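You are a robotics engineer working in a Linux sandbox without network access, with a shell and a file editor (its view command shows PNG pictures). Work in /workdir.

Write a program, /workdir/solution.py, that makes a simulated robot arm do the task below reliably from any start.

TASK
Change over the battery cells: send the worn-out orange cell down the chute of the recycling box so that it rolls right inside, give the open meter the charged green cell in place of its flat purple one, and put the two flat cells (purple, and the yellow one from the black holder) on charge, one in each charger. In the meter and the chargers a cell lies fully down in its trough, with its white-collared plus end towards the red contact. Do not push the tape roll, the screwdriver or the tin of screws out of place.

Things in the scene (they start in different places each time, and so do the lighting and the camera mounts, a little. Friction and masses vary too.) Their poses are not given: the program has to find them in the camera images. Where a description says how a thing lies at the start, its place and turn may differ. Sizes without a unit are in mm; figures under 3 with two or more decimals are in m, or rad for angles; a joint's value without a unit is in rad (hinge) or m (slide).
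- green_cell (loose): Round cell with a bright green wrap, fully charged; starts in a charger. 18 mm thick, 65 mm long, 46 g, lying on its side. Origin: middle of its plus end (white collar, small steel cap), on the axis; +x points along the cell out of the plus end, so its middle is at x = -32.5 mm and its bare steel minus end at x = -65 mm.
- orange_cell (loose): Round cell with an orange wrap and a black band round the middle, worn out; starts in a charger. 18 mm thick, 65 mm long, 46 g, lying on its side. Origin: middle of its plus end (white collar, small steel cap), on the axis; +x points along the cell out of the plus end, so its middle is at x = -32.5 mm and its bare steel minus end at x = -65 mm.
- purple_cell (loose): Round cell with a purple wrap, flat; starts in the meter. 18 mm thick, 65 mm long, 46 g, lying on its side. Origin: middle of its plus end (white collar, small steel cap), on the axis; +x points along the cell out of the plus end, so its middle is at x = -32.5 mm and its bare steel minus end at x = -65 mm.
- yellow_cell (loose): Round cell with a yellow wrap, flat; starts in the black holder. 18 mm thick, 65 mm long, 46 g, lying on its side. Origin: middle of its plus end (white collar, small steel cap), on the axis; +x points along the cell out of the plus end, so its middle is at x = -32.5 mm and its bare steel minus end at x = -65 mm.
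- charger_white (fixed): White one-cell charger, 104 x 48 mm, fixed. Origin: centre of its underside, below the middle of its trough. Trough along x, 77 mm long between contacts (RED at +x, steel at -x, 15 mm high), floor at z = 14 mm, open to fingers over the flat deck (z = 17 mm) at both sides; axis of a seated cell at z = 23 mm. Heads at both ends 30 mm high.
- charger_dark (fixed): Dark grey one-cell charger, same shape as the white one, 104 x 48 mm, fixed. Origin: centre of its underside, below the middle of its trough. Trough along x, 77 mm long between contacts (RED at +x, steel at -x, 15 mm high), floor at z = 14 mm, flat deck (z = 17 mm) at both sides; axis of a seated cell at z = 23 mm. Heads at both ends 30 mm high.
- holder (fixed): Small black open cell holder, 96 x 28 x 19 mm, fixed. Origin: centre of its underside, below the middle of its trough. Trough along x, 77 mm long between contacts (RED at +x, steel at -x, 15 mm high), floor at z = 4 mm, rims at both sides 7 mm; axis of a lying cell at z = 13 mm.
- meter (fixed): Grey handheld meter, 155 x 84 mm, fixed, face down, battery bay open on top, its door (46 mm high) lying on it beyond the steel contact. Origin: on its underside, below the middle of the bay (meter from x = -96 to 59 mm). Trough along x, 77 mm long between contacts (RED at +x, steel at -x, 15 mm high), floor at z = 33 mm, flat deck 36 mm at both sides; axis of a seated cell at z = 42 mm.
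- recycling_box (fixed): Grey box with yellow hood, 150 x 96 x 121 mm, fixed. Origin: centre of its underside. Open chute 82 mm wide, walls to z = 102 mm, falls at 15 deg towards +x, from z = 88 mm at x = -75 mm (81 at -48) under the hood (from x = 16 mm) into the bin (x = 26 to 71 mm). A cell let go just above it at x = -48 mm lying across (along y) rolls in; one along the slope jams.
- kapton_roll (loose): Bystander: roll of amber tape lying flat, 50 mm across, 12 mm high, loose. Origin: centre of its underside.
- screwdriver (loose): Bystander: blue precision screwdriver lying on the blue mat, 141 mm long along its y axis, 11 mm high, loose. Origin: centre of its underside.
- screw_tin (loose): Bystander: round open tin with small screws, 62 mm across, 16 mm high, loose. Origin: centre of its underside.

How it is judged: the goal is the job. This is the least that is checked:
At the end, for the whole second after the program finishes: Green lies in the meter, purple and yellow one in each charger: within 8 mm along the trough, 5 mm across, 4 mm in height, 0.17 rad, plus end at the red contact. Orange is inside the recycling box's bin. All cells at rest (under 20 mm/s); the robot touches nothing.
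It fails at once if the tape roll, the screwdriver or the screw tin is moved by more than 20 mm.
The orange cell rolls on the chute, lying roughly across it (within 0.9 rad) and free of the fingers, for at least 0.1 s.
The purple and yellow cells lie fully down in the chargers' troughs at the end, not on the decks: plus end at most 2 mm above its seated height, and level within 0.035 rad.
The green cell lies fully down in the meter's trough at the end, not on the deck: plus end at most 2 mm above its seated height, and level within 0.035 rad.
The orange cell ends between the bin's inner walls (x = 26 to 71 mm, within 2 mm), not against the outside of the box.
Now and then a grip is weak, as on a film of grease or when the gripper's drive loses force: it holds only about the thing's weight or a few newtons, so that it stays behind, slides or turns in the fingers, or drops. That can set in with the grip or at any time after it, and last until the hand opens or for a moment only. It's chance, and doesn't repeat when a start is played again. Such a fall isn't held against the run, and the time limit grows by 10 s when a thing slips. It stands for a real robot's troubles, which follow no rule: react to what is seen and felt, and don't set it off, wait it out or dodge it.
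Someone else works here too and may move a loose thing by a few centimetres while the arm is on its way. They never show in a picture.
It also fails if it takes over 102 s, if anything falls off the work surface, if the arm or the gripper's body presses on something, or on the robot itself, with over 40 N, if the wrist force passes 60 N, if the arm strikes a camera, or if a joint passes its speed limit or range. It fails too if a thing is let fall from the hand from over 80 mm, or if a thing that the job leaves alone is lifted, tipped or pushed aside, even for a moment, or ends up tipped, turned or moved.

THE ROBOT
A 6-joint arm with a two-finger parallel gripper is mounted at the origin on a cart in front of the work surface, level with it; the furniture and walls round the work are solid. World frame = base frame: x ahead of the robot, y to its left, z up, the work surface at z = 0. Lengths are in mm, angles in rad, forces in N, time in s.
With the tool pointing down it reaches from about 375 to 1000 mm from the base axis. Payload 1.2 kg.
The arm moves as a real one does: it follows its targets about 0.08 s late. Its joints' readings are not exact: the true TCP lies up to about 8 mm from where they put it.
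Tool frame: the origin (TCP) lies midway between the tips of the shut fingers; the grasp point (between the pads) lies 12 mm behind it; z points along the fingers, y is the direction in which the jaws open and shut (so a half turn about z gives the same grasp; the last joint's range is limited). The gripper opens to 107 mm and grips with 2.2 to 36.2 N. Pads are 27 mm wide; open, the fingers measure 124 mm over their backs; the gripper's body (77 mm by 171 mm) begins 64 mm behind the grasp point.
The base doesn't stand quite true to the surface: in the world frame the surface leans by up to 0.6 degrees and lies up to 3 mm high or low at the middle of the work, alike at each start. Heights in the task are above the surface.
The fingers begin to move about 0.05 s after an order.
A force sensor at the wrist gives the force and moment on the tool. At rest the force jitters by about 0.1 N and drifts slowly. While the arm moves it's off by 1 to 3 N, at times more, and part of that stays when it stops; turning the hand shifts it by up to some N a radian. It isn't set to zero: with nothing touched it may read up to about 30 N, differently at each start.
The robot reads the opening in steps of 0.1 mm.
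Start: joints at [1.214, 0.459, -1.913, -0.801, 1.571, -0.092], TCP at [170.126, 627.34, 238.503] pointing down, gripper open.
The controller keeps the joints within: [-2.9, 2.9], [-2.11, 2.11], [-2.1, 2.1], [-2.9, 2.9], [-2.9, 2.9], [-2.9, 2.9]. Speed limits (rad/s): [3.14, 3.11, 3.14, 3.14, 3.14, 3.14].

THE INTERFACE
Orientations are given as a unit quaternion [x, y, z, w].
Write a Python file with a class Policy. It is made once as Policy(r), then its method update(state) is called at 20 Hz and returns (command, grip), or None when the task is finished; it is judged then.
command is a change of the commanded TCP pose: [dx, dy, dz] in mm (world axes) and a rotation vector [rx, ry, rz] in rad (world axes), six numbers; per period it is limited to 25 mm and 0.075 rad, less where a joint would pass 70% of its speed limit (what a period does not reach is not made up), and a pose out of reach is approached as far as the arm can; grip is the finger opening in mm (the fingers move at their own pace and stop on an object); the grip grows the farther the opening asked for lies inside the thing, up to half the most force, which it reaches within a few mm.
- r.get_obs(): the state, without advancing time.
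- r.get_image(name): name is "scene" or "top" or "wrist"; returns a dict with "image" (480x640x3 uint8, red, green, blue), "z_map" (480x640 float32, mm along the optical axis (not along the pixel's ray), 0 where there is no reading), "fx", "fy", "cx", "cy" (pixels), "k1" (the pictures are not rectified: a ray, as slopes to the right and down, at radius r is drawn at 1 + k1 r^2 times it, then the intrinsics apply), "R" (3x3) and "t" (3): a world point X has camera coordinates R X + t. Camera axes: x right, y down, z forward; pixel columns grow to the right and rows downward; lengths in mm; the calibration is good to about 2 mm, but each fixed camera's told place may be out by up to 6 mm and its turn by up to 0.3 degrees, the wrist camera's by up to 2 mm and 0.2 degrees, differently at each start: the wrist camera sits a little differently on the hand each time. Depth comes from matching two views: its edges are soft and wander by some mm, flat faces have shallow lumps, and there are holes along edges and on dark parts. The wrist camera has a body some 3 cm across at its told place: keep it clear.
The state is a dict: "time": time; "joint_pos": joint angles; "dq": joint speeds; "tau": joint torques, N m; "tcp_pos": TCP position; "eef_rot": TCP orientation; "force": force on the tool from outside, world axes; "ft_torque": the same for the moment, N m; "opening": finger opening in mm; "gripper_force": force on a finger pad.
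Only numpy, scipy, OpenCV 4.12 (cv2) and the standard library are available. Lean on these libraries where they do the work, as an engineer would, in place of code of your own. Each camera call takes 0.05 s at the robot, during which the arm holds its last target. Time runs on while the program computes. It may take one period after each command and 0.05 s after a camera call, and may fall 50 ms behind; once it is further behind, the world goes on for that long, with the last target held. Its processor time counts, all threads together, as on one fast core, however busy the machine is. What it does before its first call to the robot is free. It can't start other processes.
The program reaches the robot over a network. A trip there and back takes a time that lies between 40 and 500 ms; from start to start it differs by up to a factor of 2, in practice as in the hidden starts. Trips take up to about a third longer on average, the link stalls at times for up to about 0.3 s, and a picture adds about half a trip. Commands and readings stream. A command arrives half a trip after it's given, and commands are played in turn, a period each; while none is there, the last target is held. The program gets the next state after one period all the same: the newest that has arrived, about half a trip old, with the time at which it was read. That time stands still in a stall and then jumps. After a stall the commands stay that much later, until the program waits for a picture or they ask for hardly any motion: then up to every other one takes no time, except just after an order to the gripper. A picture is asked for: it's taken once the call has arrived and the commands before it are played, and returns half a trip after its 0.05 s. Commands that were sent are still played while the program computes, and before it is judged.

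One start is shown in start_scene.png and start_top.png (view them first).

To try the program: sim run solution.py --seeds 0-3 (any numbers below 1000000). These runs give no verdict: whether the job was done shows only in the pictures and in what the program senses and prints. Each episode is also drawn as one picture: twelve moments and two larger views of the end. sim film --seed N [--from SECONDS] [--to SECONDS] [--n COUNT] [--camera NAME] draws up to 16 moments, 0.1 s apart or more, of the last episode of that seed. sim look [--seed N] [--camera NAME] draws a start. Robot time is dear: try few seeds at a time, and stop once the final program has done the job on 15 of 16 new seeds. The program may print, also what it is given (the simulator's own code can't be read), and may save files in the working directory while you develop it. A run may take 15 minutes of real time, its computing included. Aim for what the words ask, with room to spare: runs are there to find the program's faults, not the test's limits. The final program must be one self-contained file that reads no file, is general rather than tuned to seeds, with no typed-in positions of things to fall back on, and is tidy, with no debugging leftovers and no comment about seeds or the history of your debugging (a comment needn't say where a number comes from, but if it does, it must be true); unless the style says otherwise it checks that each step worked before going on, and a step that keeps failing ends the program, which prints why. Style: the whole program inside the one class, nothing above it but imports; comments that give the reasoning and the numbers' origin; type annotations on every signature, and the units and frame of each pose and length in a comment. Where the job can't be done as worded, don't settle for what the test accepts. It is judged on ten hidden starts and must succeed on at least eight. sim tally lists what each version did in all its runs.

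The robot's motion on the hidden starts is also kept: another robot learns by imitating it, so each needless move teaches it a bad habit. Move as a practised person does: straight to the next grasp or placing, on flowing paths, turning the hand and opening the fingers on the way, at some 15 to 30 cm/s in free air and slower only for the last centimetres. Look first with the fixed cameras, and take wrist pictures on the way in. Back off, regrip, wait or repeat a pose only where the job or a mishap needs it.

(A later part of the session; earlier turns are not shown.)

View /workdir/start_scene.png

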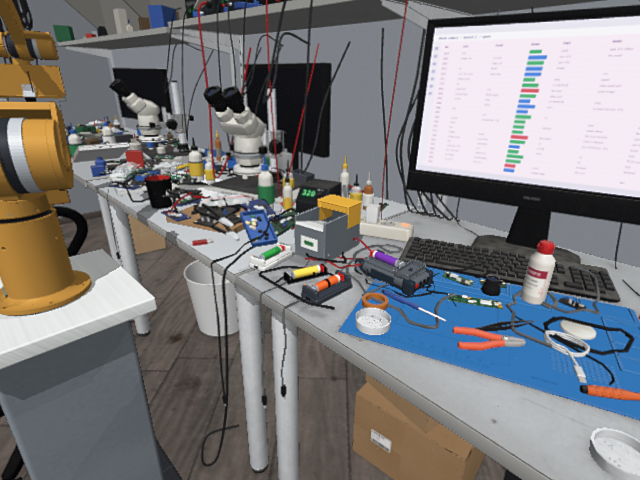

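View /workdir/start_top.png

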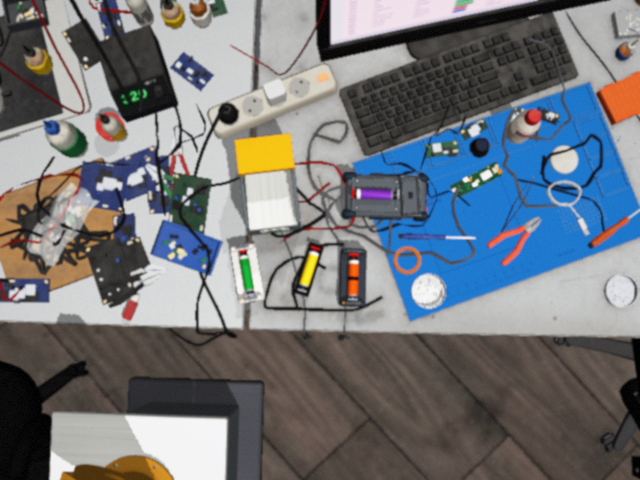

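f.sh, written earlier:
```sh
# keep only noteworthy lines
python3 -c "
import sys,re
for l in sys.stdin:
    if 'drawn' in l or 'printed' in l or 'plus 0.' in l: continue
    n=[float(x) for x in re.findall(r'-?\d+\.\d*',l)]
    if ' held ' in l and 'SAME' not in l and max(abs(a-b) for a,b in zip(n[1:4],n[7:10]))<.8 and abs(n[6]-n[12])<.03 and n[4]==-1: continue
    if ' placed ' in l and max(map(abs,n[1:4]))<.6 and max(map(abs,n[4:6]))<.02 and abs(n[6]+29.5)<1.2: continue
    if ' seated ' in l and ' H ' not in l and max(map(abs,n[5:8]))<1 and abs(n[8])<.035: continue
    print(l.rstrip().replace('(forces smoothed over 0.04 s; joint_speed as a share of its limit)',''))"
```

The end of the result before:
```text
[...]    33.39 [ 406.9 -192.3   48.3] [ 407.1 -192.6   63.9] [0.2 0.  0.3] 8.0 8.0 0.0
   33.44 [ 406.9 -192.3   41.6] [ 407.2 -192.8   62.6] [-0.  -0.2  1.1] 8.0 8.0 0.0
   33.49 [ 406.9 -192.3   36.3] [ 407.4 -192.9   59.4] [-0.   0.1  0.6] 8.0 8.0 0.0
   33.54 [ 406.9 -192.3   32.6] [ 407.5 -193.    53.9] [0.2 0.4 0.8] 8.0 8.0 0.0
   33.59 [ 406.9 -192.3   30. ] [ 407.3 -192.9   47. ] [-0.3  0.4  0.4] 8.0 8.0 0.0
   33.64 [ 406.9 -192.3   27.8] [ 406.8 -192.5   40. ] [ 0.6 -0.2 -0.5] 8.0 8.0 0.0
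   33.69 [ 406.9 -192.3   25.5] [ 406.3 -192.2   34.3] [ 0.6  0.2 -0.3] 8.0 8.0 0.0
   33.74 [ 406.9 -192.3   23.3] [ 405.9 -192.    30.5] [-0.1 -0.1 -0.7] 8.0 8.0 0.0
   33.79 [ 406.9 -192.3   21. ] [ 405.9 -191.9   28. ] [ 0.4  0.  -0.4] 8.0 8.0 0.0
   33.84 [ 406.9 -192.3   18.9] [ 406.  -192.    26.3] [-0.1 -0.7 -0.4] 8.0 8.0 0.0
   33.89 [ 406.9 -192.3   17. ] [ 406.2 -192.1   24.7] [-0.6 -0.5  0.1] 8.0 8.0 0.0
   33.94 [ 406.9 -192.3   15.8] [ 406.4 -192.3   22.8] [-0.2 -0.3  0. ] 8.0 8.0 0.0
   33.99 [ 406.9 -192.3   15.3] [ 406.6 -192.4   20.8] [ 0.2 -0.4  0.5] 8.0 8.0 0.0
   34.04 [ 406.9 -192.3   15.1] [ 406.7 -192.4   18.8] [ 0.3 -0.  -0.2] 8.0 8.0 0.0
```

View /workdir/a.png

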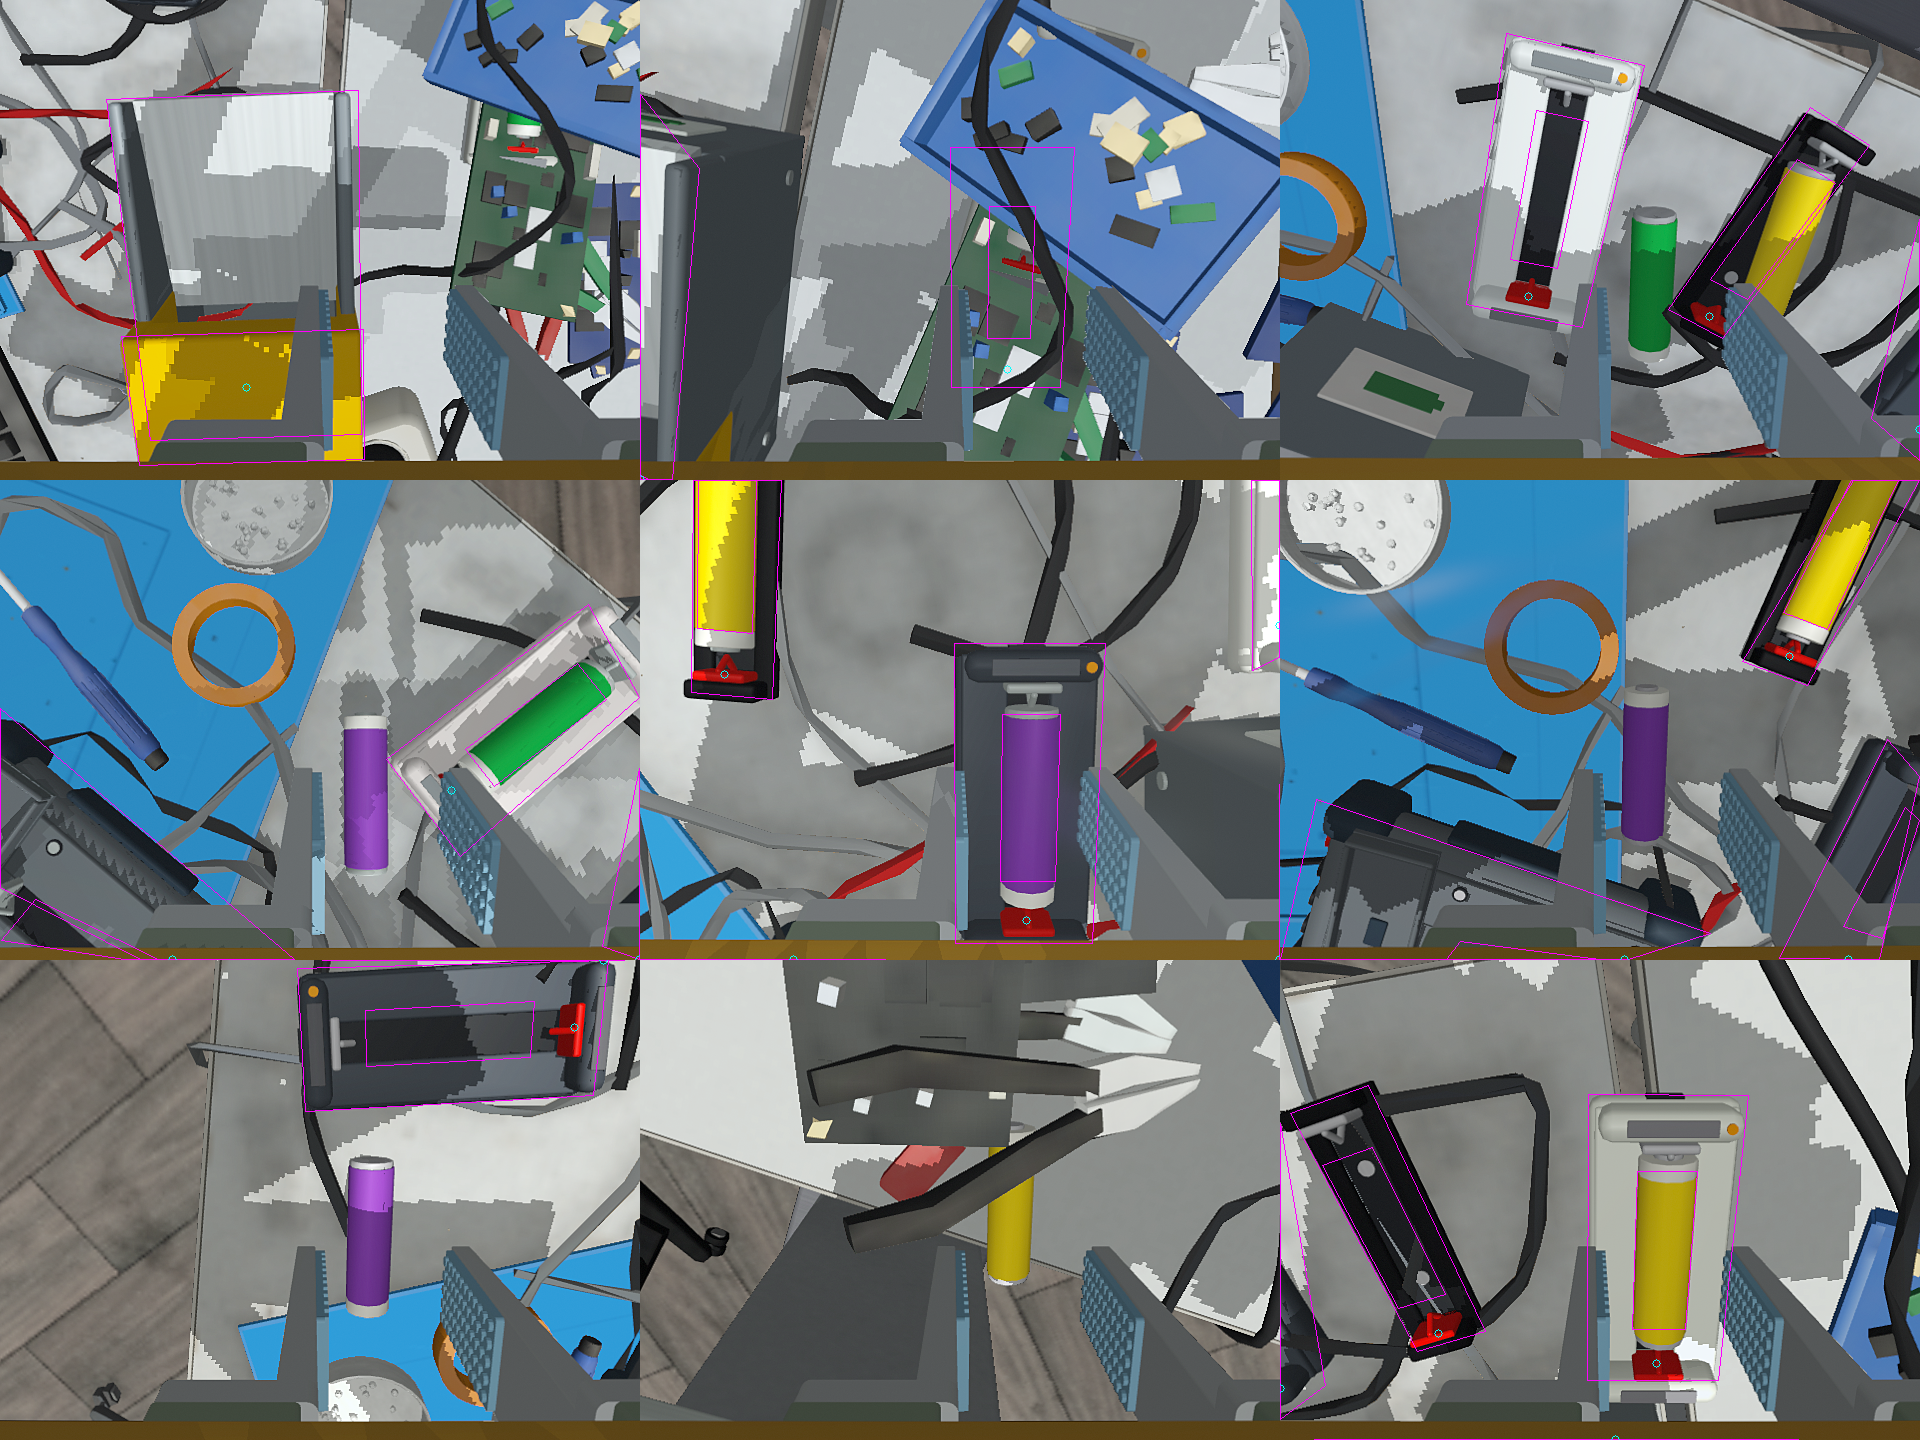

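```bash
cd /workdir && cat -n solution.py | sed -n 1,480p
```

```bash
cd /workdir && cat dev.py drop.py f.sh t15.py t8.py t7.py off.py ed.py; ls; ls d | head -100
```

```text
     1	from itertools import product
     2	from types import SimpleNamespace
     3	from typing import Any, Callable, Generator, Optional
     4	
     5	import cv2
     6	import numpy as np
     7	from scipy.ndimage import convolve1d
     8	from scipy.optimize import least_squares
     9	from scipy.spatial import cKDTree
    10	from scipy.spatial.transform import Rotation
    11	
    12	
    13	class Policy:
    14	    """Changes over the four battery cells.
    15	
    16	    Only one order needs no parking place: orange to the box, purple to the charger thus freed,
    17	    green to the meter, yellow to the other charger. Every trough is therefore emptied before it
    18	    is filled, and is measured by the wrist camera while the arm is there. The arm comes back in
    19	    the same posture, so the error of its joint readings cancels.
    20	
    21	    Lengths are in mm, angles in rad, forces in N, times in s. Points are in the world frame
    22	    unless a comment names another frame. Four kinds of value recur:
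    23	      pose: [x, y, z, yaw, lean_x, lean_y], the TCP and the hand's attitude in the world frame:
    24	            pointing down with tool x at `yaw`, then turned by the rotation vector `lean`.
    25	      cell: 2 x 3, a cell's middle and the unit vector towards its plus end; in the world frame,
    26	            or in the tool frame where it is called `held`.
    27	      site: a fixed thing: its shape, its origin `pos` and the `yaw` of its x axis (world frame).
    28	      view: a picture with the ray and the world point of every pixel.
    29	    The methods that take time are generators of (command, grip), one item a period.
    30	    """
    31	
    32	    class Mishap(Exception):
    33	        """A step went wrong in a way that another try may mend."""
    34	
    35	    class Failure(Exception):
    36	        """The job cannot go on."""
    37	
    38	    PERIOD = 0.05
    39	    TRIES = 6  # per cell
    40	
    41	    # Arm, fitted to logged joint angles and TCP poses: height of the shoulder, upper arm, forearm,
    42	    # link from joint 4 to joint 5, that link's offset to the left, and joint 5 to the TCP.
    43	    SHOULDER, UPPER, FORE, LINK, OFFSET, TOOL = 263.58, 518.4, 379.15, 153.79, 59.96, 217.79
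    44	    FLANGE = Rotation.from_matrix([[0, -1, 0], [0, 0, -1], [1, 0, 0]])  # tool frame in link 6
    45	    DOWN = Rotation.from_euler("x", np.pi)
    46	
    47	    # Speeds of the TCP (mm/s) in free air, going down to a thing, and over the last 20 mm, where
    48	    # an unforeseen touch must be stopped despite the delay: the arm is about 5 N/mm stiff.
    49	    FAST, BRISK, SLOW = 280.0, 150.0, 45.0
    50	    # Rates (rad/s) under the controller's limits (1.5 and 2.2), so that no command is cut short.
    51	    TURN_RATE, JOINT_RATE = 1.3, 1.6
    52	    TOUCH = 6.0  # twice the error of the force sensor on the move
    53	    HOVER = 48.0  # height of the last look above a grasp or a placing
    54	
    55	    # Openings: round a cell, the same with the hand rolled, squeezing, and "nothing is held".
    56	    OPEN, NARROW, SHUT, EMPTY = 38.0, 27.0, 8.0, 14.0
    57	    # A seated cell's axis is 6 mm above the deck. The fingertips go this far below the axis.
    58	    BITE = 4.6
    59	    # The point (tool frame) midway between the two places on the pads' tips that
    60	    # _calibrate_wrist sights; set so that the camera agrees with touch and with held cells.
    61	    PAD_TIP = (5.1, 0.3, -2.2)
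    62	
    63	    # Cell: radius, and the ends of its coloured wrap from its middle (measured in pictures).
    64	    RADIUS, WRAP = 9.0, (-29.5, 26.0)
    65	    REVERSED = -0.25  # below this, _plus_evidence is sure: more than either of its cues is ever out
    66	    # OpenCV hue ranges (0 to 179) of the wraps, from pictures. The box's hood is yellow too.
    67	    HUES = {"orange": (7, 17), "yellow": (20, 35), "green": (55, 75), "purple": (126, 150)}
    68	
    69	    # Shapes in their own frames, from the task's sizes and from wrist depth maps; all are mirrored
    70	    # in y. axis: height of a seated cell's axis. flats: (x0, x1, y0, y1, z), level patches that a
    71	    # camera sees, the bench round the thing included. paint: (x0, x1, y1, z0, z1), the cell's wrap
    72	    # or the hood. solids: (x0, x1, y1, z), blocks that the hand must miss.
    73	    CHARGER = SimpleNamespace(
    74	        axis=23.0, paint=(-30, 26, 9, 23, 32),
    75	        flats=((-38, 38, 12, 22, 17), (-50, -42, 0, 20, 30), (42, 50, 0, 20, 30),
    76	               (-52, 52, 26, 36, 0), (-64, -54, 0, 26, 0), (54, 64, 0, 26, 0)),
    77	        solids=((-52, 52, 24, 17), (-52, -38, 24, 30), (38, 52, 24, 30)))
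    78	    HOLDER = SimpleNamespace(
    79	        axis=13.0, paint=(-30, 26, 9, 13, 22),
    80	        flats=((-46, -40, 0, 10, 19), (40, 46, 0, 10, 19),
    81	               (-48, 48, 16, 26, 0), (-60, -50, 0, 14, 0), (50, 60, 0, 14, 0)),
    82	        solids=((-48, 48, 14, 7), (-48, -38, 14, 19), (38, 48, 14, 19)))
    83	    METER = SimpleNamespace(
    84	        axis=42.0, paint=(-30, 26, 9, 42, 51),
    85	        flats=((-42, 48, 12, 30, 36), (-74, -50, 0, 34, 38), (-40, 44, 34, 40, 30),
    86	               (-90, 54, 44, 56, 0), (-110, -98, 0, 42, 0), (62, 74, 0, 42, 0)),
    87	        solids=((-96, 59, 42, 36), (-82, -38, 42, 48), (38, 44, 10, 48)))
    88	    BOX = SimpleNamespace(
    89	        axis=None, paint=(16, 76, 48, 118, 121),
    90	        flats=((18, 74, 0, 46, 121), (-74, 14, 42, 48, 101), (-72, -60, 0, 38, 86),
    91	               (-54, -42, 0, 38, 81), (-36, -24, 0, 38, 76), (-74, 74, 52, 62, 0),
    92	               (-90, -78, 0, 48, 0)),
    93	        solids=((-75, 75, 48, 102), (16, 76, 49, 121)))
    94	
    95	    def __init__(self, r: Any) -> None:
    96	        cv2.setNumThreads(1)  # the time of every thread counts
    97	        self.r = r
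    98	        self.state = r.get_obs()
    99	        self.grip = float(self.state["opening"])
   100	        # The arm starts pointing straight down. Taking its sag out of the readings gives the pose
   101	        # that the controller holds, and that the commands add up from.
   102	        self.start = np.array(self.state["joint_pos"], float)
   103	        self.start[3] = np.pi / 2 - self.start[1] + self.start[2]
   104	        self.tcp, self.attitude = self._forward(self.start)  # as commanded, world frame
   105	        self.slopes = {}  # camera -> ray of each pixel, camera frame
   106	        self.mount = None  # wrist camera's told place and turn in the tool frame
   107	        self.mount_error = np.zeros(3)  # true less told place of the wrist camera, tool frame
   108	        self.depth_scale = 1.0  # true depth over the wrist camera's
   109	        self.top_error = np.zeros(3)  # where the arm finds things less where the top camera does
   110	        self.sites = {}  # by the colour of the cell that starts in them, and "box"
   111	        self.cells = {}  # colour -> cell, as last known
   112	        self.decoys = {}  # colour -> points of other things of that colour, as the top camera has them
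   113	        self.furniture = None  # points of what stands at the height of the wrist
   114	        self.steps = self._job()
   115	
   116	    def update(self, state: dict) -> Optional[tuple[np.ndarray, float]]:
   117	        self.state = state
   118	        try:
   119	            return next(self.steps, None)
   120	        except self.Failure as why:
   121	            print(f"Stopped at {state['time']:.1f} s: {why}.")
   122	            return None
   123	
   124	    # ------------------------------------------------------------------------------------ the job
   125	
   126	    def _job(self) -> Generator:
   127	        self._survey()
   128	        self._calibrate_wrist()
   129	        for colour, target in (("orange", "box"), ("purple", "orange"), ("green", "purple"),
   130	                               ("yellow", "green")):
   131	            yield from self._transfer(colour, self.sites[target])
   132	        yield from self._glide([self._ease(self._raised(self._pose(), 60.0))], [self.BRISK])
   133	        print(f"All four cells are in place after {self.state['time']:.1f} s.")
   134	
   135	    def _transfer(self, colour: str, target: SimpleNamespace) -> Generator:
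   136	        """Brings a cell to a site, fetching it anew from wherever a mishap leaves it."""
   137	        for _ in range(self.TRIES):
   138	            try:
   139	                if self.cells[colour] is None and not (yield from self._search(colour)):
   140	                    if target.shape is self.BOX and self._over_chute(self.tcp):
   141	                        return  # it slipped out over the chute and has rolled out of sight
   142	                    raise self.Failure(f"the {colour} cell is nowhere to be seen")
   143	                held = yield from self._pick(colour, target)
   144	                yield from self._place(colour, held, target)
   145	                return
   146	            except self.Mishap as why:
   147	                print(f"{self.state['time']:.1f} s, {colour} cell: {why}; trying again.")
   148	        raise self.Failure(f"the {colour} cell was not in place after {self.TRIES} tries")
   149	
   150	    def _pick(self, colour: str, target: SimpleNamespace) -> Generator:
   151	        """Grips a cell so that it can be laid in the target. Returns `held` (tool frame)."""
   152	        yield from self._approach(colour, target)
   153	        held, pose, self.grip = self._plan_grasp(self.cells[colour], target)
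   154	        yield from self._come_over(pose)
   155	        if (yield from self._descend(pose)) > 2.5:
   156	            raise self.Mishap("the fingers met something on the way down")
   157	        self.grip = self.SHUT
   158	        yield from self._wait(1.0, lambda: self.state["opening"] < self.EMPTY or (
   159	            self.state["opening"] < 2 * self.RADIUS + 1 and self.state["gripper_force"] > 10))
   160	        if abs(self.state["opening"] - 2 * self.RADIUS) > 2 or self.state["gripper_force"] < 10:
   161	            if self._hand_empty():
   162	                self.cells[colour] = None
   163	            yield from self._let_go()
   164	            raise self.Mishap("the fingers have no firm hold")
   165	        return held
   166	
   167	    def _approach(self, colour: str, target: SimpleNamespace) -> Generator:
   168	        """Comes to hover over a cell and measures it; a second look only if it is not as expected."""
   169	        home = self.sites[colour]
   170	        for _ in range(5):
   171	            expected = self.cells[colour]
   172	            _, pose, _ = self._plan_grasp(expected, target)
   173	            self.grip = self.OPEN
   174	            yield from self._travel(self._raised(pose, self.HOVER))
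   175	            views = [(yield from self._look())]
   176	            if not home.measured:
   177	                views = yield from self._measure_site(home, views[0])
   178	                expected = self._seat(home)
   179	            seat = next((site for site in self.sites.values() if site.measured and site.shape.axis
   180	                         and any(self._lies_in(view, colour, site) for view in views)), None)
   181	            cell = (self._seated_cell(views, colour, seat, expected) if seat
   182	                    else self._loose_cell(views[0], colour, expected))
   183	            if cell is None and home.hidden and self._at(expected, home):
   184	                seat, cell = home, self._seat(home)  # all covered; the fingers will tell if it is there
   185	            self.cells[colour] = cell
   186	            if cell is None:
   187	                raise self.Mishap("it is not where it was")
   188	            # A cell outside a trough may be rolling still: it has to be seen twice in one place.
   189	            if seat or np.linalg.norm(cell[0] - expected[0]) < 2.0:
   190	                return
   191	        raise self.Mishap("it does not lie still")
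   192	
   193	    def _place(self, colour: str, held: np.ndarray, target: SimpleNamespace) -> Generator:
   194	        """Carries the held cell (tool frame) to the target, lets it go and checks where it lies."""
   195	        source = self.cells[colour]
   196	        if (yield from self._travel(self._raised(self._plan_release(held, target), self.HOVER),
   197	                                    self._hand_empty)):
   198	            # Lost just after the lift, it has stayed behind; lost later, it may be anywhere.
   199	            stayed = np.linalg.norm(self.state["tcp_pos"] - source[0]) < self.HOVER
   200	            self.cells[colour] = source if stayed else None
   201	            raise self.Mishap("it slipped out of the fingers")
   202	        view = yield from self._look()
   203	        if not target.measured:
   204	            yield from self._measure_site(target, view)
   205	        held = self._held_cell(view, colour, held)
   206	        if self._plus_evidence(view, colour, view.attitude.apply(held) + [view.tcp, np.zeros(3)]) < self.REVERSED:
   207	            held[1] *= -1
   208	            home = self.sites[colour]
   209	            if home.hidden and self._at(source, home):
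   210	                home.yaw += np.pi  # the trough it came from faces the way the cell did
   211	        pose = self._plan_release(held, target)
   212	        self.cells[colour] = None
   213	        if self._hand_empty():
   214	            raise self.Mishap("it slipped out of the fingers")
   215	        yield from self._come_over(pose)
   216	        height_left = yield from self._descend(pose)
   217	        felt_seated = height_left < 1.0 and not self._hand_empty()
   218	        yield from self._let_go()
   219	        if target.shape is self.BOX:
   220	            yield from self._check_chute(colour, target)
   221	        else:
   222	            yield from self._check_trough(colour, target, felt_seated)
   223	
   224	    def _check_chute(self, colour: str, box: SimpleNamespace) -> Generator:
   225	        """Lifts the fingers out of the cell's way and sees that it has gone under the hood."""
   226	        yield from self._glide([self._ease(self._raised(self._pose(), self.HOVER))], [self.BRISK])
   227	        for _ in range(3):
   228	            view = yield from self._look()
   229	            points = view.points[self._mask(view, colour) & view.smooth]
   230	            if np.count_nonzero(self._over_chute(points) & (points[:, 2] > box.pos[2] + 50)) < 50:
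   231	                return
   232	            yield from self._wait(0.3)
   233	        raise self.Mishap("it has jammed on the chute")
   234	
   235	    def _check_trough(self, colour: str, site: SimpleNamespace, felt_seated: bool) -> Generator:
   236	        """Sees between the open fingers that the cell is down in the trough, the right way round.
< truncated lines 237-248 >
...ise self.Mishap("it lies the wrong way round")
   249	            yield from self._wait(0.4)  # it may yet roll in
   250	        self.cells[colour] = self._loose_cell(view, colour, self._seat(site))
   251	        raise self.Mishap("it is not down in the trough")
   252	
   253	    def _search(self, colour: str) -> Generator:
   254	        """Looks for a lost cell: from where the arm is, then with the arm out of the way."""
   255	        self.grip = self.OPEN
   256	        yield from self._wait(0.5)  # to let it land
   257	        start = self._pose()
   258	        aside = np.r_[0.75 * start[:2], 190.0, start[3], 0.0, 0.0]
   259	        aside[:2] *= max(1.0, 400.0 / np.hypot(*aside[:2]))  # no nearer the base than is in reach
   260	        for stand in (None, self._raised(start, 190.0 - start[2]), aside):
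   261	            if stand is not None:
   262	                yield from self._travel(stand)
   263	            view = yield from self._look()
   264	            self.cells[colour] = self._loose_cell(view, colour, None)
   265	            for camera in ("top", "scene"):
   266	                if self.cells[colour] is None:
   267	                    self.cells[colour] = self._distant_cell(self._shoot(camera), colour)
   268	            if self.cells[colour] is not None:
   269	                return True
   270	        yield from self._travel(start)
   271	        return False
   272	
   273	    def _let_go(self) -> Generator:
   274	        self.grip = self.OPEN if self._finger_drop(self.attitude, self.OPEN) < 1.0 + (
   275	            self._finger_drop(self.attitude, self.NARROW)) else self.NARROW
   276	        yield from self._wait(0.15)
   277	        yield from self._wait(1.0, lambda: self.state["opening"] > self.grip - 3)
   278	
   279	    def _hand_empty(self) -> bool:
   280	        return self.state["opening"] < self.EMPTY
   281	
   282	    # ------------------------------------------------------------------------------------- motion
   283	
   284	    def _step(self, tcp: np.ndarray, attitude: Rotation) -> tuple[np.ndarray, float]:
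   285	        """The command that takes the TCP to a point and attitude (world frame) in one period."""
   286	        command = np.r_[tcp - self.tcp, (attitude * self.attitude.inv()).as_rotvec()]
   287	        self.tcp, self.attitude = tcp, attitude
   288	        return command, self.grip
   289	
   290	    def _wait(self, longest: float, done: Callable[[], bool] = lambda: False) -> Generator:
   291	        for _ in range(round(longest / self.PERIOD)):
   292	            if done():
   293	                return
   294	            yield self._step(self.tcp, self.attitude)
   295	
   296	    def _look(self) -> Generator:
   297	        """Takes a wrist picture, and makes sure that the arm is where the commands should have it."""
   298	        view = self._shoot("wrist")
   299	        if self._off_course():
   300	            yield from self._wait(0.3)
   301	            if self._off_course():
   302	                self.tcp = np.array(self.state["tcp_pos"], float)
   303	                self.attitude = Rotation.from_quat(self.state["eef_rot"])
   304	        return view
   305	
   306	    def _off_course(self) -> bool:
   307	        """Whether the arm is off its commanded pose by more than it overshoots when it stops."""
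   308	        state = self.r.get_obs()
   309	        turn = (Rotation.from_quat(state["eef_rot"]) * self.attitude.inv()).magnitude()
   310	        return np.linalg.norm(state["tcp_pos"] - self.tcp) > 2.5 or turn > 0.015
   311	
   312	    def _timed(self, corners: np.ndarray, speeds: list, in_joints: bool = False) -> np.ndarray:
   313	        """A row a period along the lines between corners (poses, or joint angles).
   314	
   315	        Each leg is run as fast as its speed (mm/s) and the rate limits allow. Smoothing over
   316	        time then rounds the corners and eases the start and the stop.
   317	        """
   318	        share = np.linspace(0, 1, 11)[1:, None]
   319	        rows = np.vstack([corners[:1]] + [a + (b - a) * share for a, b in zip(corners, corners[1:])])
   320	        tcp, attitude = self._forward(rows) if in_joints else (rows[:, :3], self._attitude(rows))
   321	        joints = rows if in_joints else self._inverse(rows)
   322	        spans = np.max([np.linalg.norm(np.diff(tcp, axis=0), axis=1) / np.repeat(speeds, 10),
   323	                        (attitude[1:] * attitude[:-1].inv()).magnitude() / self.TURN_RATE,
   324	                        np.abs(np.diff(joints, axis=0)).max(axis=1) / self.JOINT_RATE], axis=0)
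   325	        times = np.r_[0.0, np.cumsum(spans + 1e-6)]
   326	        half = 7 if in_joints else 4 if max(speeds) > self.BRISK else 2  # periods
   327	        clock = np.arange(-half, np.ceil(times[-1] / self.PERIOD) + half + 1) * self.PERIOD
   328	        rows = np.column_stack([np.interp(clock, times, column) for column in rows.T])
   329	        window = np.hanning(2 * half + 3)[1:-1]
   330	        return convolve1d(rows, window / window.sum(), axis=0, mode="nearest")[1:]
   331	
   332	    def _play(self, poses: np.ndarray, stop: Callable[[], bool]) -> Generator:
   333	        """Sends poses, one a period. Returns whether `stop` cut them short."""
   334	        for pose, attitude in zip(poses, self._attitude(poses)):
   335	            if stop():
   336	                return True
   337	            yield self._step(pose[:3], attitude)
   338	        return False
   339	
   340	    def _glide(self, corners: list, speeds: list,
   341	               stop: Callable[[], bool] = lambda: False) -> Generator:
   342	        return (yield from self._play(self._timed(np.array([self._pose(), *corners]), speeds), stop))
   343	
   344	    def _come_over(self, pose: np.ndarray) -> Generator:
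   345	        """Travels to above a pose, unless the hand is near enough to line up on its way down."""
   346	        off = pose - self._pose()
   347	        if np.hypot(off[0], off[1]) > 30 or abs(off[3]) > 0.5:
   348	            yield from self._travel(self._raised(pose, self.HOVER))
   349	
   350	    def _descend(self, pose: np.ndarray) -> Generator:
   351	        """Lines up on the way down to a pose, and stops at a touch. Returns the height left (mm)."""
   352	        rest = self.state["force"][2]
   353	        lined_up = self._raised(pose, np.clip(self.tcp[2] - pose[2], 0.0, 20.0))
   354	
   355	        def touches() -> bool:
   356	            return self.state["force"][2] - rest > self.TOUCH
   357	
   358	        if not (yield from self._glide([lined_up, pose], [self.BRISK, self.SLOW], touches)):
   359	            yield from self._wait(0.1, touches)  # the arm lags its target by about this much
   360	        if touches():
   361	            yield self._step(np.r_[self.tcp[:2], self.state["tcp_pos"][2] + 0.5], self.attitude)
   362	            yield from self._wait(0.15)
   363	        return self.tcp[2] - pose[2]
   364	
   365	    def _travel(self, goal: np.ndarray, stop: Callable[[], bool] = lambda: False) -> Generator:
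   366	        """Goes to a pose in the air by the lowest arch that is clear. Returns whether cut short."""
   367	        goal = self._ease(goal)
   368	        if self.state["joint_pos"][4] > 0:
   369	            yield from self._turn_wrist_over(goal)
   370	            return False
   371	        start = self._pose()
   372	        distance = np.linalg.norm(goal[:2] - start[:2])
   373	        if distance < 15 and abs(goal[3] - start[3]) < 0.3:
   374	            return (yield from self._glide([goal], [self.BRISK], stop))
   375	        # From down at the work, first go straight up, out from between the contacts.
   376	        low = self._room(start[None], self.OPEN, True)[0] < 12 or start[2] < 40
   377	        lifted = self._ease(self._raised(start, 32.0)) if low else start
   378	        lowest = max(lifted[2], goal[2]) + min(20.0, 0.08 * distance)
   379	        best, most = None, -np.inf
   380	        for extra, inset in product(np.arange(0.0, 121.0, 20.0), (0.25, 0.08)):
   381	            arch = lifted + (goal - lifted) * np.array([inset, 0.5, 1 - inset])[:, None]
   382	            arch[:, 2] = lowest + extra
   383	            corners = np.array([start, lifted, *map(self._ease, arch), goal])
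   384	            poses = self._timed(corners, [self.BRISK] + [self.FAST] * 4)
   385	            away = np.minimum(np.linalg.norm(poses[:, :3] - start[:3], axis=1),
   386	                              np.linalg.norm(poses[:, :3] - goal[:3], axis=1))
   387	            # Room to spare is asked for only away from the ends, which are as they are.
   388	            room = np.minimum(self._room(poses, self.OPEN, True), self._arm_room(poses) + 10)
   389	            room = room[away > 25].min(initial=np.inf)
   390	            if room > most:
   391	                best, most = poses, room
   392	            if room > 10:
   393	                break
   394	        if not (yield from self._play(best, stop)):
   395	            return False
   396	        # Cut short: brake along the path.
   397	        index = np.argmin(np.linalg.norm(best[:, :3] - self.tcp, axis=1))
   398	        braking = np.column_stack([np.interp(index + np.cumsum([0.75, 0.5, 0.25]),
   399	                                             np.arange(len(best)), column) for column in best.T])
   400	        yield from self._play(braking, lambda: False)
   401	        return True
   402	
   403	    def _turn_wrist_over(self, goal: np.ndarray) -> Generator:
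   404	        """Swings from the start to a pose over the work, turning the wrist over on the way.
   405	
   406	        As the arm starts, the link from joint 4 to joint 5 points outwards, and joint 3's limit
   407	        keeps a downward hand over 600 mm from the base, beyond the chargers. With the link
   408	        pointing inwards the hand reaches from about 320 to 720 mm. The only way there leads
   409	        through joint 5 = 0, so this one move is planned in the joints.
   410	        """
   411	        above = self._inverse(self._ease(self._raised(goal, 175.0 - goal[2]))[None])[0]
   412	        # The elbow stays folded until the arm faces the bench, to pass what stands on its left.
   413	        share = np.clip(self.start[0] / (self.start[0] - above[0]), 0.3, 0.8)
   414	        passing = self.start + share * (above - self.start)
   415	        pitch = passing[1] - passing[2] + passing[3]
   416	        passing[1:4] = self.start[1], self.start[2], pitch - self.start[1] + self.start[2]
   417	        corners = np.array([self.start, passing, above, self._inverse(goal[None])[0]])
   418	        for tcp, attitude in zip(*self._forward(self._timed(corners, [self.FAST] * 3, True))):
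   419	            yield self._step(tcp, attitude)
   420	        if self.state["joint_pos"][4] > -1.0:
   421	            raise self.Failure("the wrist did not turn over")
   422	
   423	    # --------------------------------------------------------------------------------- kinematics
   424	
   425	    def _forward(self, q: np.ndarray) -> tuple[np.ndarray, Rotation]:
   426	        """TCP (world frame) and attitude for joint angles, one set or rows of them."""
   427	        angles = np.stack([q[..., 1], q[..., 1] - q[..., 2], q[..., 1] - q[..., 2] + q[..., 3]], -1)
   428	        lengths = [self.UPPER, self.FORE, self.LINK]
   429	        wrist = np.stack([np.sin(angles) @ lengths, np.full(q.shape[:-1], self.OFFSET),
   430	                          np.cos(angles) @ lengths + self.SHOULDER], -1)
   431	        base = Rotation.from_euler("z", q[..., :1])
   432	        turns = np.stack([angles[..., 2], q[..., 4], -q[..., 5]], -1)
   433	        attitude = base * Rotation.from_euler("YZY", turns) * self.FLANGE
   434	        return base.apply(wrist) + attitude.apply([0, 0, self.TOOL]), attitude
   435	
   436	    def _inverse(self, poses: np.ndarray) -> np.ndarray:
   437	        """Joint angles for rows of poses, with the wrist turned over (joint 5 negative)."""
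   438	        attitude = self._attitude(poses)
   439	        wrist = poses[:, :3] - attitude.apply([0, 0, self.TOOL])
   440	        radius = np.sqrt((wrist[:, :2] ** 2).sum(axis=1) - self.OFFSET ** 2)
   441	        base = np.arctan2(wrist[:, 1], wrist[:, 0]) - np.arctan2(self.OFFSET, radius)
   442	        local = Rotation.from_euler("z", -base[:, None]) * attitude * self.FLANGE.inv()
   443	        first, middle, last = local.as_euler("YZY").T
   444	        pitch = first % (2 * np.pi) + np.pi  # the other of the two Euler solutions
   445	        out = radius - self.LINK * np.sin(pitch)
   446	        up = wrist[:, 2] - self.SHOULDER - self.LINK * np.cos(pitch)
   447	        bend = np.arccos(np.clip((out ** 2 + up ** 2 - self.UPPER ** 2 - self.FORE ** 2)
   448	                                 / (2 * self.UPPER * self.FORE), -1, 1))
   449	        upper = np.arctan2(out, up) - np.arctan2(self.FORE * np.sin(bend),
   450	                                                 self.UPPER + self.FORE * np.cos(bend))
   451	        return np.column_stack([base, upper, -bend, pitch - upper - bend, -middle,
   452	                                -last % (2 * np.pi) - np.pi])
   453	
   454	    def _attitude(self, poses: np.ndarray) -> Rotation:
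   455	        lean = np.concatenate([poses[..., 4:], np.zeros_like(poses[..., :1])], -1)
   456	        return Rotation.from_rotvec(lean) * Rotation.from_euler("z", poses[..., 3:4]) * self.DOWN
   457	
   458	    def _poses(self, tcp: np.ndarray, attitude: Rotation) -> np.ndarray:
   459	        """Rows of poses for TCP points and attitudes; yaw is counted so that joint 6 never wraps."""
   460	        fingers = attitude.apply([0, 0, 1])
   461	        lean = np.cross([0, 0, -1], fingers)
   462	        lean /= np.sinc(np.arccos(np.clip(-fingers[:, 2:], -1, 1)) / np.pi)
   463	        ahead = (Rotation.from_rotvec(-lean) * attitude).apply([1, 0, 0])
   464	        base = np.arctan2(tcp[:, 1], tcp[:, 0]) - self.OFFSET / np.hypot(tcp[:, 0], tcp[:, 1])
   465	        yaw = (np.arctan2(ahead[:, 1], ahead[:, 0]) - base) % (2 * np.pi) + base
   466	        return np.column_stack([tcp, yaw, lean[:, :2]])
   467	
   468	    def _pose(self) -> np.ndarray:
   469	        """The commanded pose."""
   470	        return self._poses(self.tcp[None], Rotation.concatenate([self.attitude]))[0]
   471	
   472	    @staticmethod
   473	    def _raised(pose: np.ndarray, height: float) -> np.ndarray:
   474	        return pose + [0, 0, height, 0, 0, 0]
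   475	
   476	    # ----------------------------------------------------------------------------------- planning
   477	
   478	    def _room(self, poses: np.ndarray, opening: float, carrying: bool = False) -> np.ndarray:
   479	        """Least gap (mm, less a margin) between the hand and the fixed things, for rows of poses."""
   480	        # Tool frame x, y, z and margin: fingertips, fingers, their slides, the body's underside
```

```text
import sys,os,pickle,time,numpy as np
sys.path.insert(0,'/workdir')
import solution
np.set_printoptions(suppress=True,precision=2,linewidth=200)
class Spy:
    def __init__(s,r): s.r=r; s.pics=[]
    def get_obs(s): return s.r.get_obs()
    def get_image(s,n):
        p=s.r.get_image(n); s.pics.append(dict(p,cam=n,obs=s.r.get_obs())); return p
class Policy(solution.Policy):
    def __init__(s,r):
        super().__init__(Spy(r)); s.log=[]
    def say(s,*a): print('%.1f'%s.state['time'],*a)
    def update(s,st):
        try: c=super().update(st)
        except Exception:
            import traceback; print(traceback.format_exc()); c=None
        s.log.append((st,s.tcp.copy(),s.grip))
        if c is None:
            pickle.dump((s.r.pics,s.log,s.sites),open('/workdir/d/run_%d.pkl'%os.getpid(),'wb')); print('pid',os.getpid(),'mount',s.mount_error,'top',s.top_error)
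        return c
    def _seated_cell(s,v,c,site,e):
        p,y=site.pos,site.yaw; o=super()._seated_cell(v,c,site,e); s.say('seated',c,o[0],'%.2f'%site.yaw,'d',site.pos-p,'%.2f'%(site.yaw-y),np.array(site.spread),'H'*site.hidden.__int__(),len(v)); return o
    def _loose_cell(s,*a):
        o=super()._loose_cell(*a); s.say('loose',a[1],None if o is None else o.ravel()); return o
    def _distant_cell(s,*a):
        o=super()._distant_cell(*a); s.say('distant',None if o is None else o.ravel()); return o
    def _held_cell(s,v,c,h):
        o=super()._held_cell(v,c,h); s.say('held',h.ravel(),'->',o.ravel(),'SAME'*(o is h)); return o
    def _plus_evidence(s,*a):
        o=super()._plus_evidence(*a)
        if o<.3: s.say('plus %.2f'%o)
        return o
    def _descend(s,p):
        f=s.state['force'].copy(); o=yield from super()._descend(p)
        if o>.1 or np.abs(p[4:]).max()>.01 or s._room(p[None],27)[0]<0 or s._arm_room(p[None])[0]<0: s.say('down',p,'left %.1f'%o,'dF',s.state['force']-f,'room',s._room(p[None],27),s._arm_room(p[None]))
        return o
    def _off_course(s):
        o=super()._off_course()
        if o: s.say('off',s.r.get_obs()['tcp_pos']-s.tcp)
        return o
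    def _check_trough(s,c,site,f):
        yield from super()._check_trough(c,site,f)
        k,e,sh=s._fit_cell([s.last],c,s._seat(site),[9,9,1,1]); s.say('placed',c,s._local(site,k[0])-[0,0,site.shape.axis],'yaw %.3f pitch %.3f'%(np.arctan2(k[1,1],k[1,0])-site.yaw,k[1,2]),np.array(e))
    def _shoot(s,c):
        s.last=super()._shoot(c); return s.last
import sys,numpy as np
sys.path.insert(0,'/workdir')
import dev
class Policy(dev.Policy):
    """Test only: opens the fingers for a moment during some carries."""
    armed=None; n=0; burst=0; done=()
    def _place(s,c,h,t):
        rng=np.random.default_rng(int(abs(s.cells[c][0,0])*7))
        if c not in s.done and c!='orange' and len(s.done)<2 and rng.random()<.75: s.armed=int(rng.uniform(9,32)); s.done+=(c,)
        yield from super()._place(c,h,t)
    def update(s,st):
        c=super().update(st)
        if c is None: return c
        if s.armed is not None:
            s.armed-=1
            if s.armed<=0 and s.tcp[2]<80 and s.grip==8: s.armed=None; s.burst=3; s.say('DROP at',s.tcp)
        if s.burst: s.burst-=1; return c[0],21.
        return c
# keep only noteworthy lines
python3 -c "
import sys,re
for l in sys.stdin:
    if 'drawn' in l or 'printed' in l or 'plus 0.' in l: continue
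    n=[float(x) for x in re.findall(r'-?\d+\.\d*',l)]
    if ' held ' in l and 'SAME' not in l and max(abs(a-b) for a,b in zip(n[1:4],n[7:10]))<.8 and abs(n[6]-n[12])<.03 and n[4]==-1: continue
    if ' placed ' in l and max(map(abs,n[1:4]))<.6 and max(map(abs,n[4:6]))<.02 and abs(n[6]+29.5)<1.2: continue
    if ' seated ' in l and ' H ' not in l and max(map(abs,n[5:8]))<1 and abs(n[8])<.035: continue
    print(l.rstrip().replace('(forces smoothed over 0.04 s; joint_speed as a share of its limit)',''))"
from off import *
def load(f):
    pics,log,s=pickle.load(open(f'd/run_{f}.pkl','rb'));F=Fake({'obs':log[0][0],'top':pics[0],'scene':pics[1],'wrist':pics[2]});P=Policy(F);P._survey();P._calibrate_wrist();return pics,log,s,F,P
if __name__=='__main__':
  o=[]
  for f,ts in((3006,(20.3,22.9)),(3027,(33.4,)),(3032,(18.2,)),(3031,(25.1,)),(3061,(17.8,)),(3075,(18.2,39.9,45.5))):
    pics,log,s,F,P=load(f)
    if f==3006: print(P.sites['green'].pos,P.sites['green'].yaw,s['green'])
    for t in ts:
        p=min((p for p in pics if p['cam']=='wrist'),key=lambda p:abs(p['obs']['time']-t));F.d['wrist']=p;v=P._shoot('wrist');im=p['image'][...,::-1].copy()
        for x in s.values():
            if np.linalg.norm(x.pos-v.tcp)<170:draw(P,v,x,im)
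        o.append(im)
  cv2.imwrite('a.png',np.vstack([np.hstack(o[i:i+3]) for i in (0,3,6)]))
from off import *
import copy
ims=[]
for d in starts():
    if 'f' not in d or d['f'][-8:-4] in('1808','2168'):continue
    F=Fake(d);P=Policy(F);P._survey();P._shoot('wrist')
    for p in d['pics'][2:]:
        n=p['tag'].rstrip('0123456789mt').replace('hood','box')
        if n.endswith('up') or n.endswith('held'):
            n=n.replace('up','').replace('held','');F.d['wrist']=p;v=P._shoot('wrist');t=time.process_time()
            h=P._held_cell(v,n,np.array([[0,0,-4.6],[-1,0,0]]));print('  held',p['tag'],h.ravel(),round(time.process_time()-t,3),P._plus_evidence(v,n,v.attitude.apply(h)+[v.tcp,np.zeros(3)]));continue
        if n not in P.sites:continue
        F.d['wrist']=p;t=time.process_time();v=P._shoot('wrist');t1=time.process_time();s=copy.copy(P.sites[n])
        P._fit_site(s,[v],*((36,.6) if s.hidden else (24,.16)),.02);sp=s.spread;t2=time.process_time()
        o=f"{d['f']} {p['tag']} {s.pos} {s.yaw:.3f} sp {sp[0]:.1f} {sp[1]:.3f}"
        if n!='box':
            o+=f' in={P._lies_in(v,n,s)}';c,e,sh=P._fit_cell([v],n,P._seat(s),[2*sp[0],2,2*sp[1],.002]);t3=time.process_time()
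            o+=f' | {P._local(s,c[0])} {np.arctan2(c[1,1],c[1,0]):.3f} {np.array(e)} {sh:.2f} plus {P._plus_evidence(v,n,c):.2f} t {t1-t:.3f} {t2-t1:.3f} {t3-t2:.3f}'
            l=P._loose_cell(v,n,None); o+=f' loose {None if l is None else l.ravel()}'
        print(o)
        if p['tag'][-2:] in('45','55') or n=='box':
            im=p['image'][...,::-1].copy();draw(P,v,s,im);ims.append(im)
ims+=[ims[0]*0]*(12-len(ims))
cv2.imwrite('a.png',np.vstack([np.hstack(ims[i:i+3]) for i in range(0,12,3)]))
from off import *
ims=[];E=[]
for d in starts():
    P=Policy(Fake(d));t=time.process_time();P._survey();t1=time.process_time();P._calibrate_wrist()
    if 'f' not in d:E.append(P.mount_error)
    print(d.get('f'),round(t1-t,2),P.mount_error,*[f'{n}:{s.pos.round()} {s.yaw:.2f} {"H"*int(s.hidden)}' for n,s in P.sites.items()],P.furniture.n)
    v=P._shoot('top');im=cv2.resize(d['top']['image'][...,::-1],None,fx=2,fy=2)
    for s in P.sites.values():draw(P,v,s,im,2)
    ims.append(im[230:690,280:920])
print(np.mean(E,0),np.std(E,0))
cv2.imwrite('a.png',np.vstack([np.hstack([ims[j] for j in r]) for r in((0,2,3),(5,6,7),(8,12,14),(15,16,13))]))
from u import *
import importlib,time,solution
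from solution import Policy
from scipy.spatial.transform import Rotation
np.set_printoptions(suppress=True,precision=2,linewidth=170)
class Fake:
    def __init__(s,d): s.d=dict(d)
    def get_obs(s): return s.d['obs']
    def get_image(s,n): return s.d[n]
def draw(P,view,site,im,k=1):
    for x0,x1,y1,z in site.shape.solids[:1]+((site.shape.paint[0],site.shape.paint[1],site.shape.paint[2],site.shape.paint[3]),):
        r,c=P._pixels(view,np.array([P._world(site,[x,y,z]) for x,y in((x0,-y1),(x1,-y1),(x1,y1),(x0,y1))]))
        cv2.polylines(im,[(np.c_[c,r]*k+k//2).astype(np.int32)],True,(255,0,255))
    r,c=P._pixels(view,P._world(site,[40,0,site.shape.paint[3]]));cv2.circle(im,(int(c*k),int(r*k)),4,(255,255,0))
def starts():
    out=caps()
    for f in sorted(glob.glob('d/ex_*')):
        pics,log=pickle.load(open(f,'rb'));out.append({'obs':log[0][0],'top':pics[0],'scene':pics[1],'wrist':out[0]['wrist'],'pics':pics,'f':f})
    return out
class Ed:
    def __enter__(s): s.s=open('/workdir/solution.py').read(); return s
    def __call__(s,a,b):
        assert s.s.count(a)==1,(s.s.count(a),a); s.s=s.s.replace(a,b)
    def between(s,a,b,new):
        assert s.s.count(a)==1,(s.s.count(a),a)
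        i=s.s.index(a); j=s.s.index(b,i); s.s=s.s[:i]+new+s.s[j:]
    def __exit__(s,t,*a):
        if t is None: open('/workdir/solution.py','w').write(s.s)
a.png
b.png
cap.py
d
dev.py
drop.py
ed.py
ex.py
ex2.py
ex3.py
ex4.py
f.sh
fk.py
fo.py
kin.py
look
o1.txt
o2.txt
off.py
pics
pl.py
solution.py
start_scene.png
start_top.png
t1.py
t10.py
t11.py
t12.py
t13.py
t14.py
t15.py
t2.py
t3.py
t4.py
t5.py
t6.py
t7.out
t7.py
t8.py
t9.py
u.py
v.py
v2.py
v3.py
v4.py
cap0_871.pkl
cap1_872.pkl
cap2_922.pkl
cap3_925.pkl
cap4_926.pkl
cap5_928.pkl
cap6_961.pkl
cap7_964.pkl
cap8_971.pkl
cap9_975.pkl
ex_1962.pkl
ex_2028.pkl
ex_2030.pkl
ex_2031.pkl
ex_2032.pkl
ex_2060.pkl
ex_2064.pkl
ex_2168.pkl
run_2381.pkl
run_2458.pkl
run_2459.pkl
run_2460.pkl
run_2461.pkl
run_2505.pkl
run_2513.pkl
run_2729.pkl
run_2731.pkl
run_2737.pkl
run_2739.pkl
run_2766.pkl
run_2769.pkl
run_2772.pkl
run_2790.pkl
run_2802.pkl
run_2805.pkl
run_2818.pkl
run_2830.pkl
run_3006.pkl
run_3027.pkl
run_3028.pkl
run_3031.pkl
run_3032.pkl
run_3061.pkl
run_3075.pkl
```

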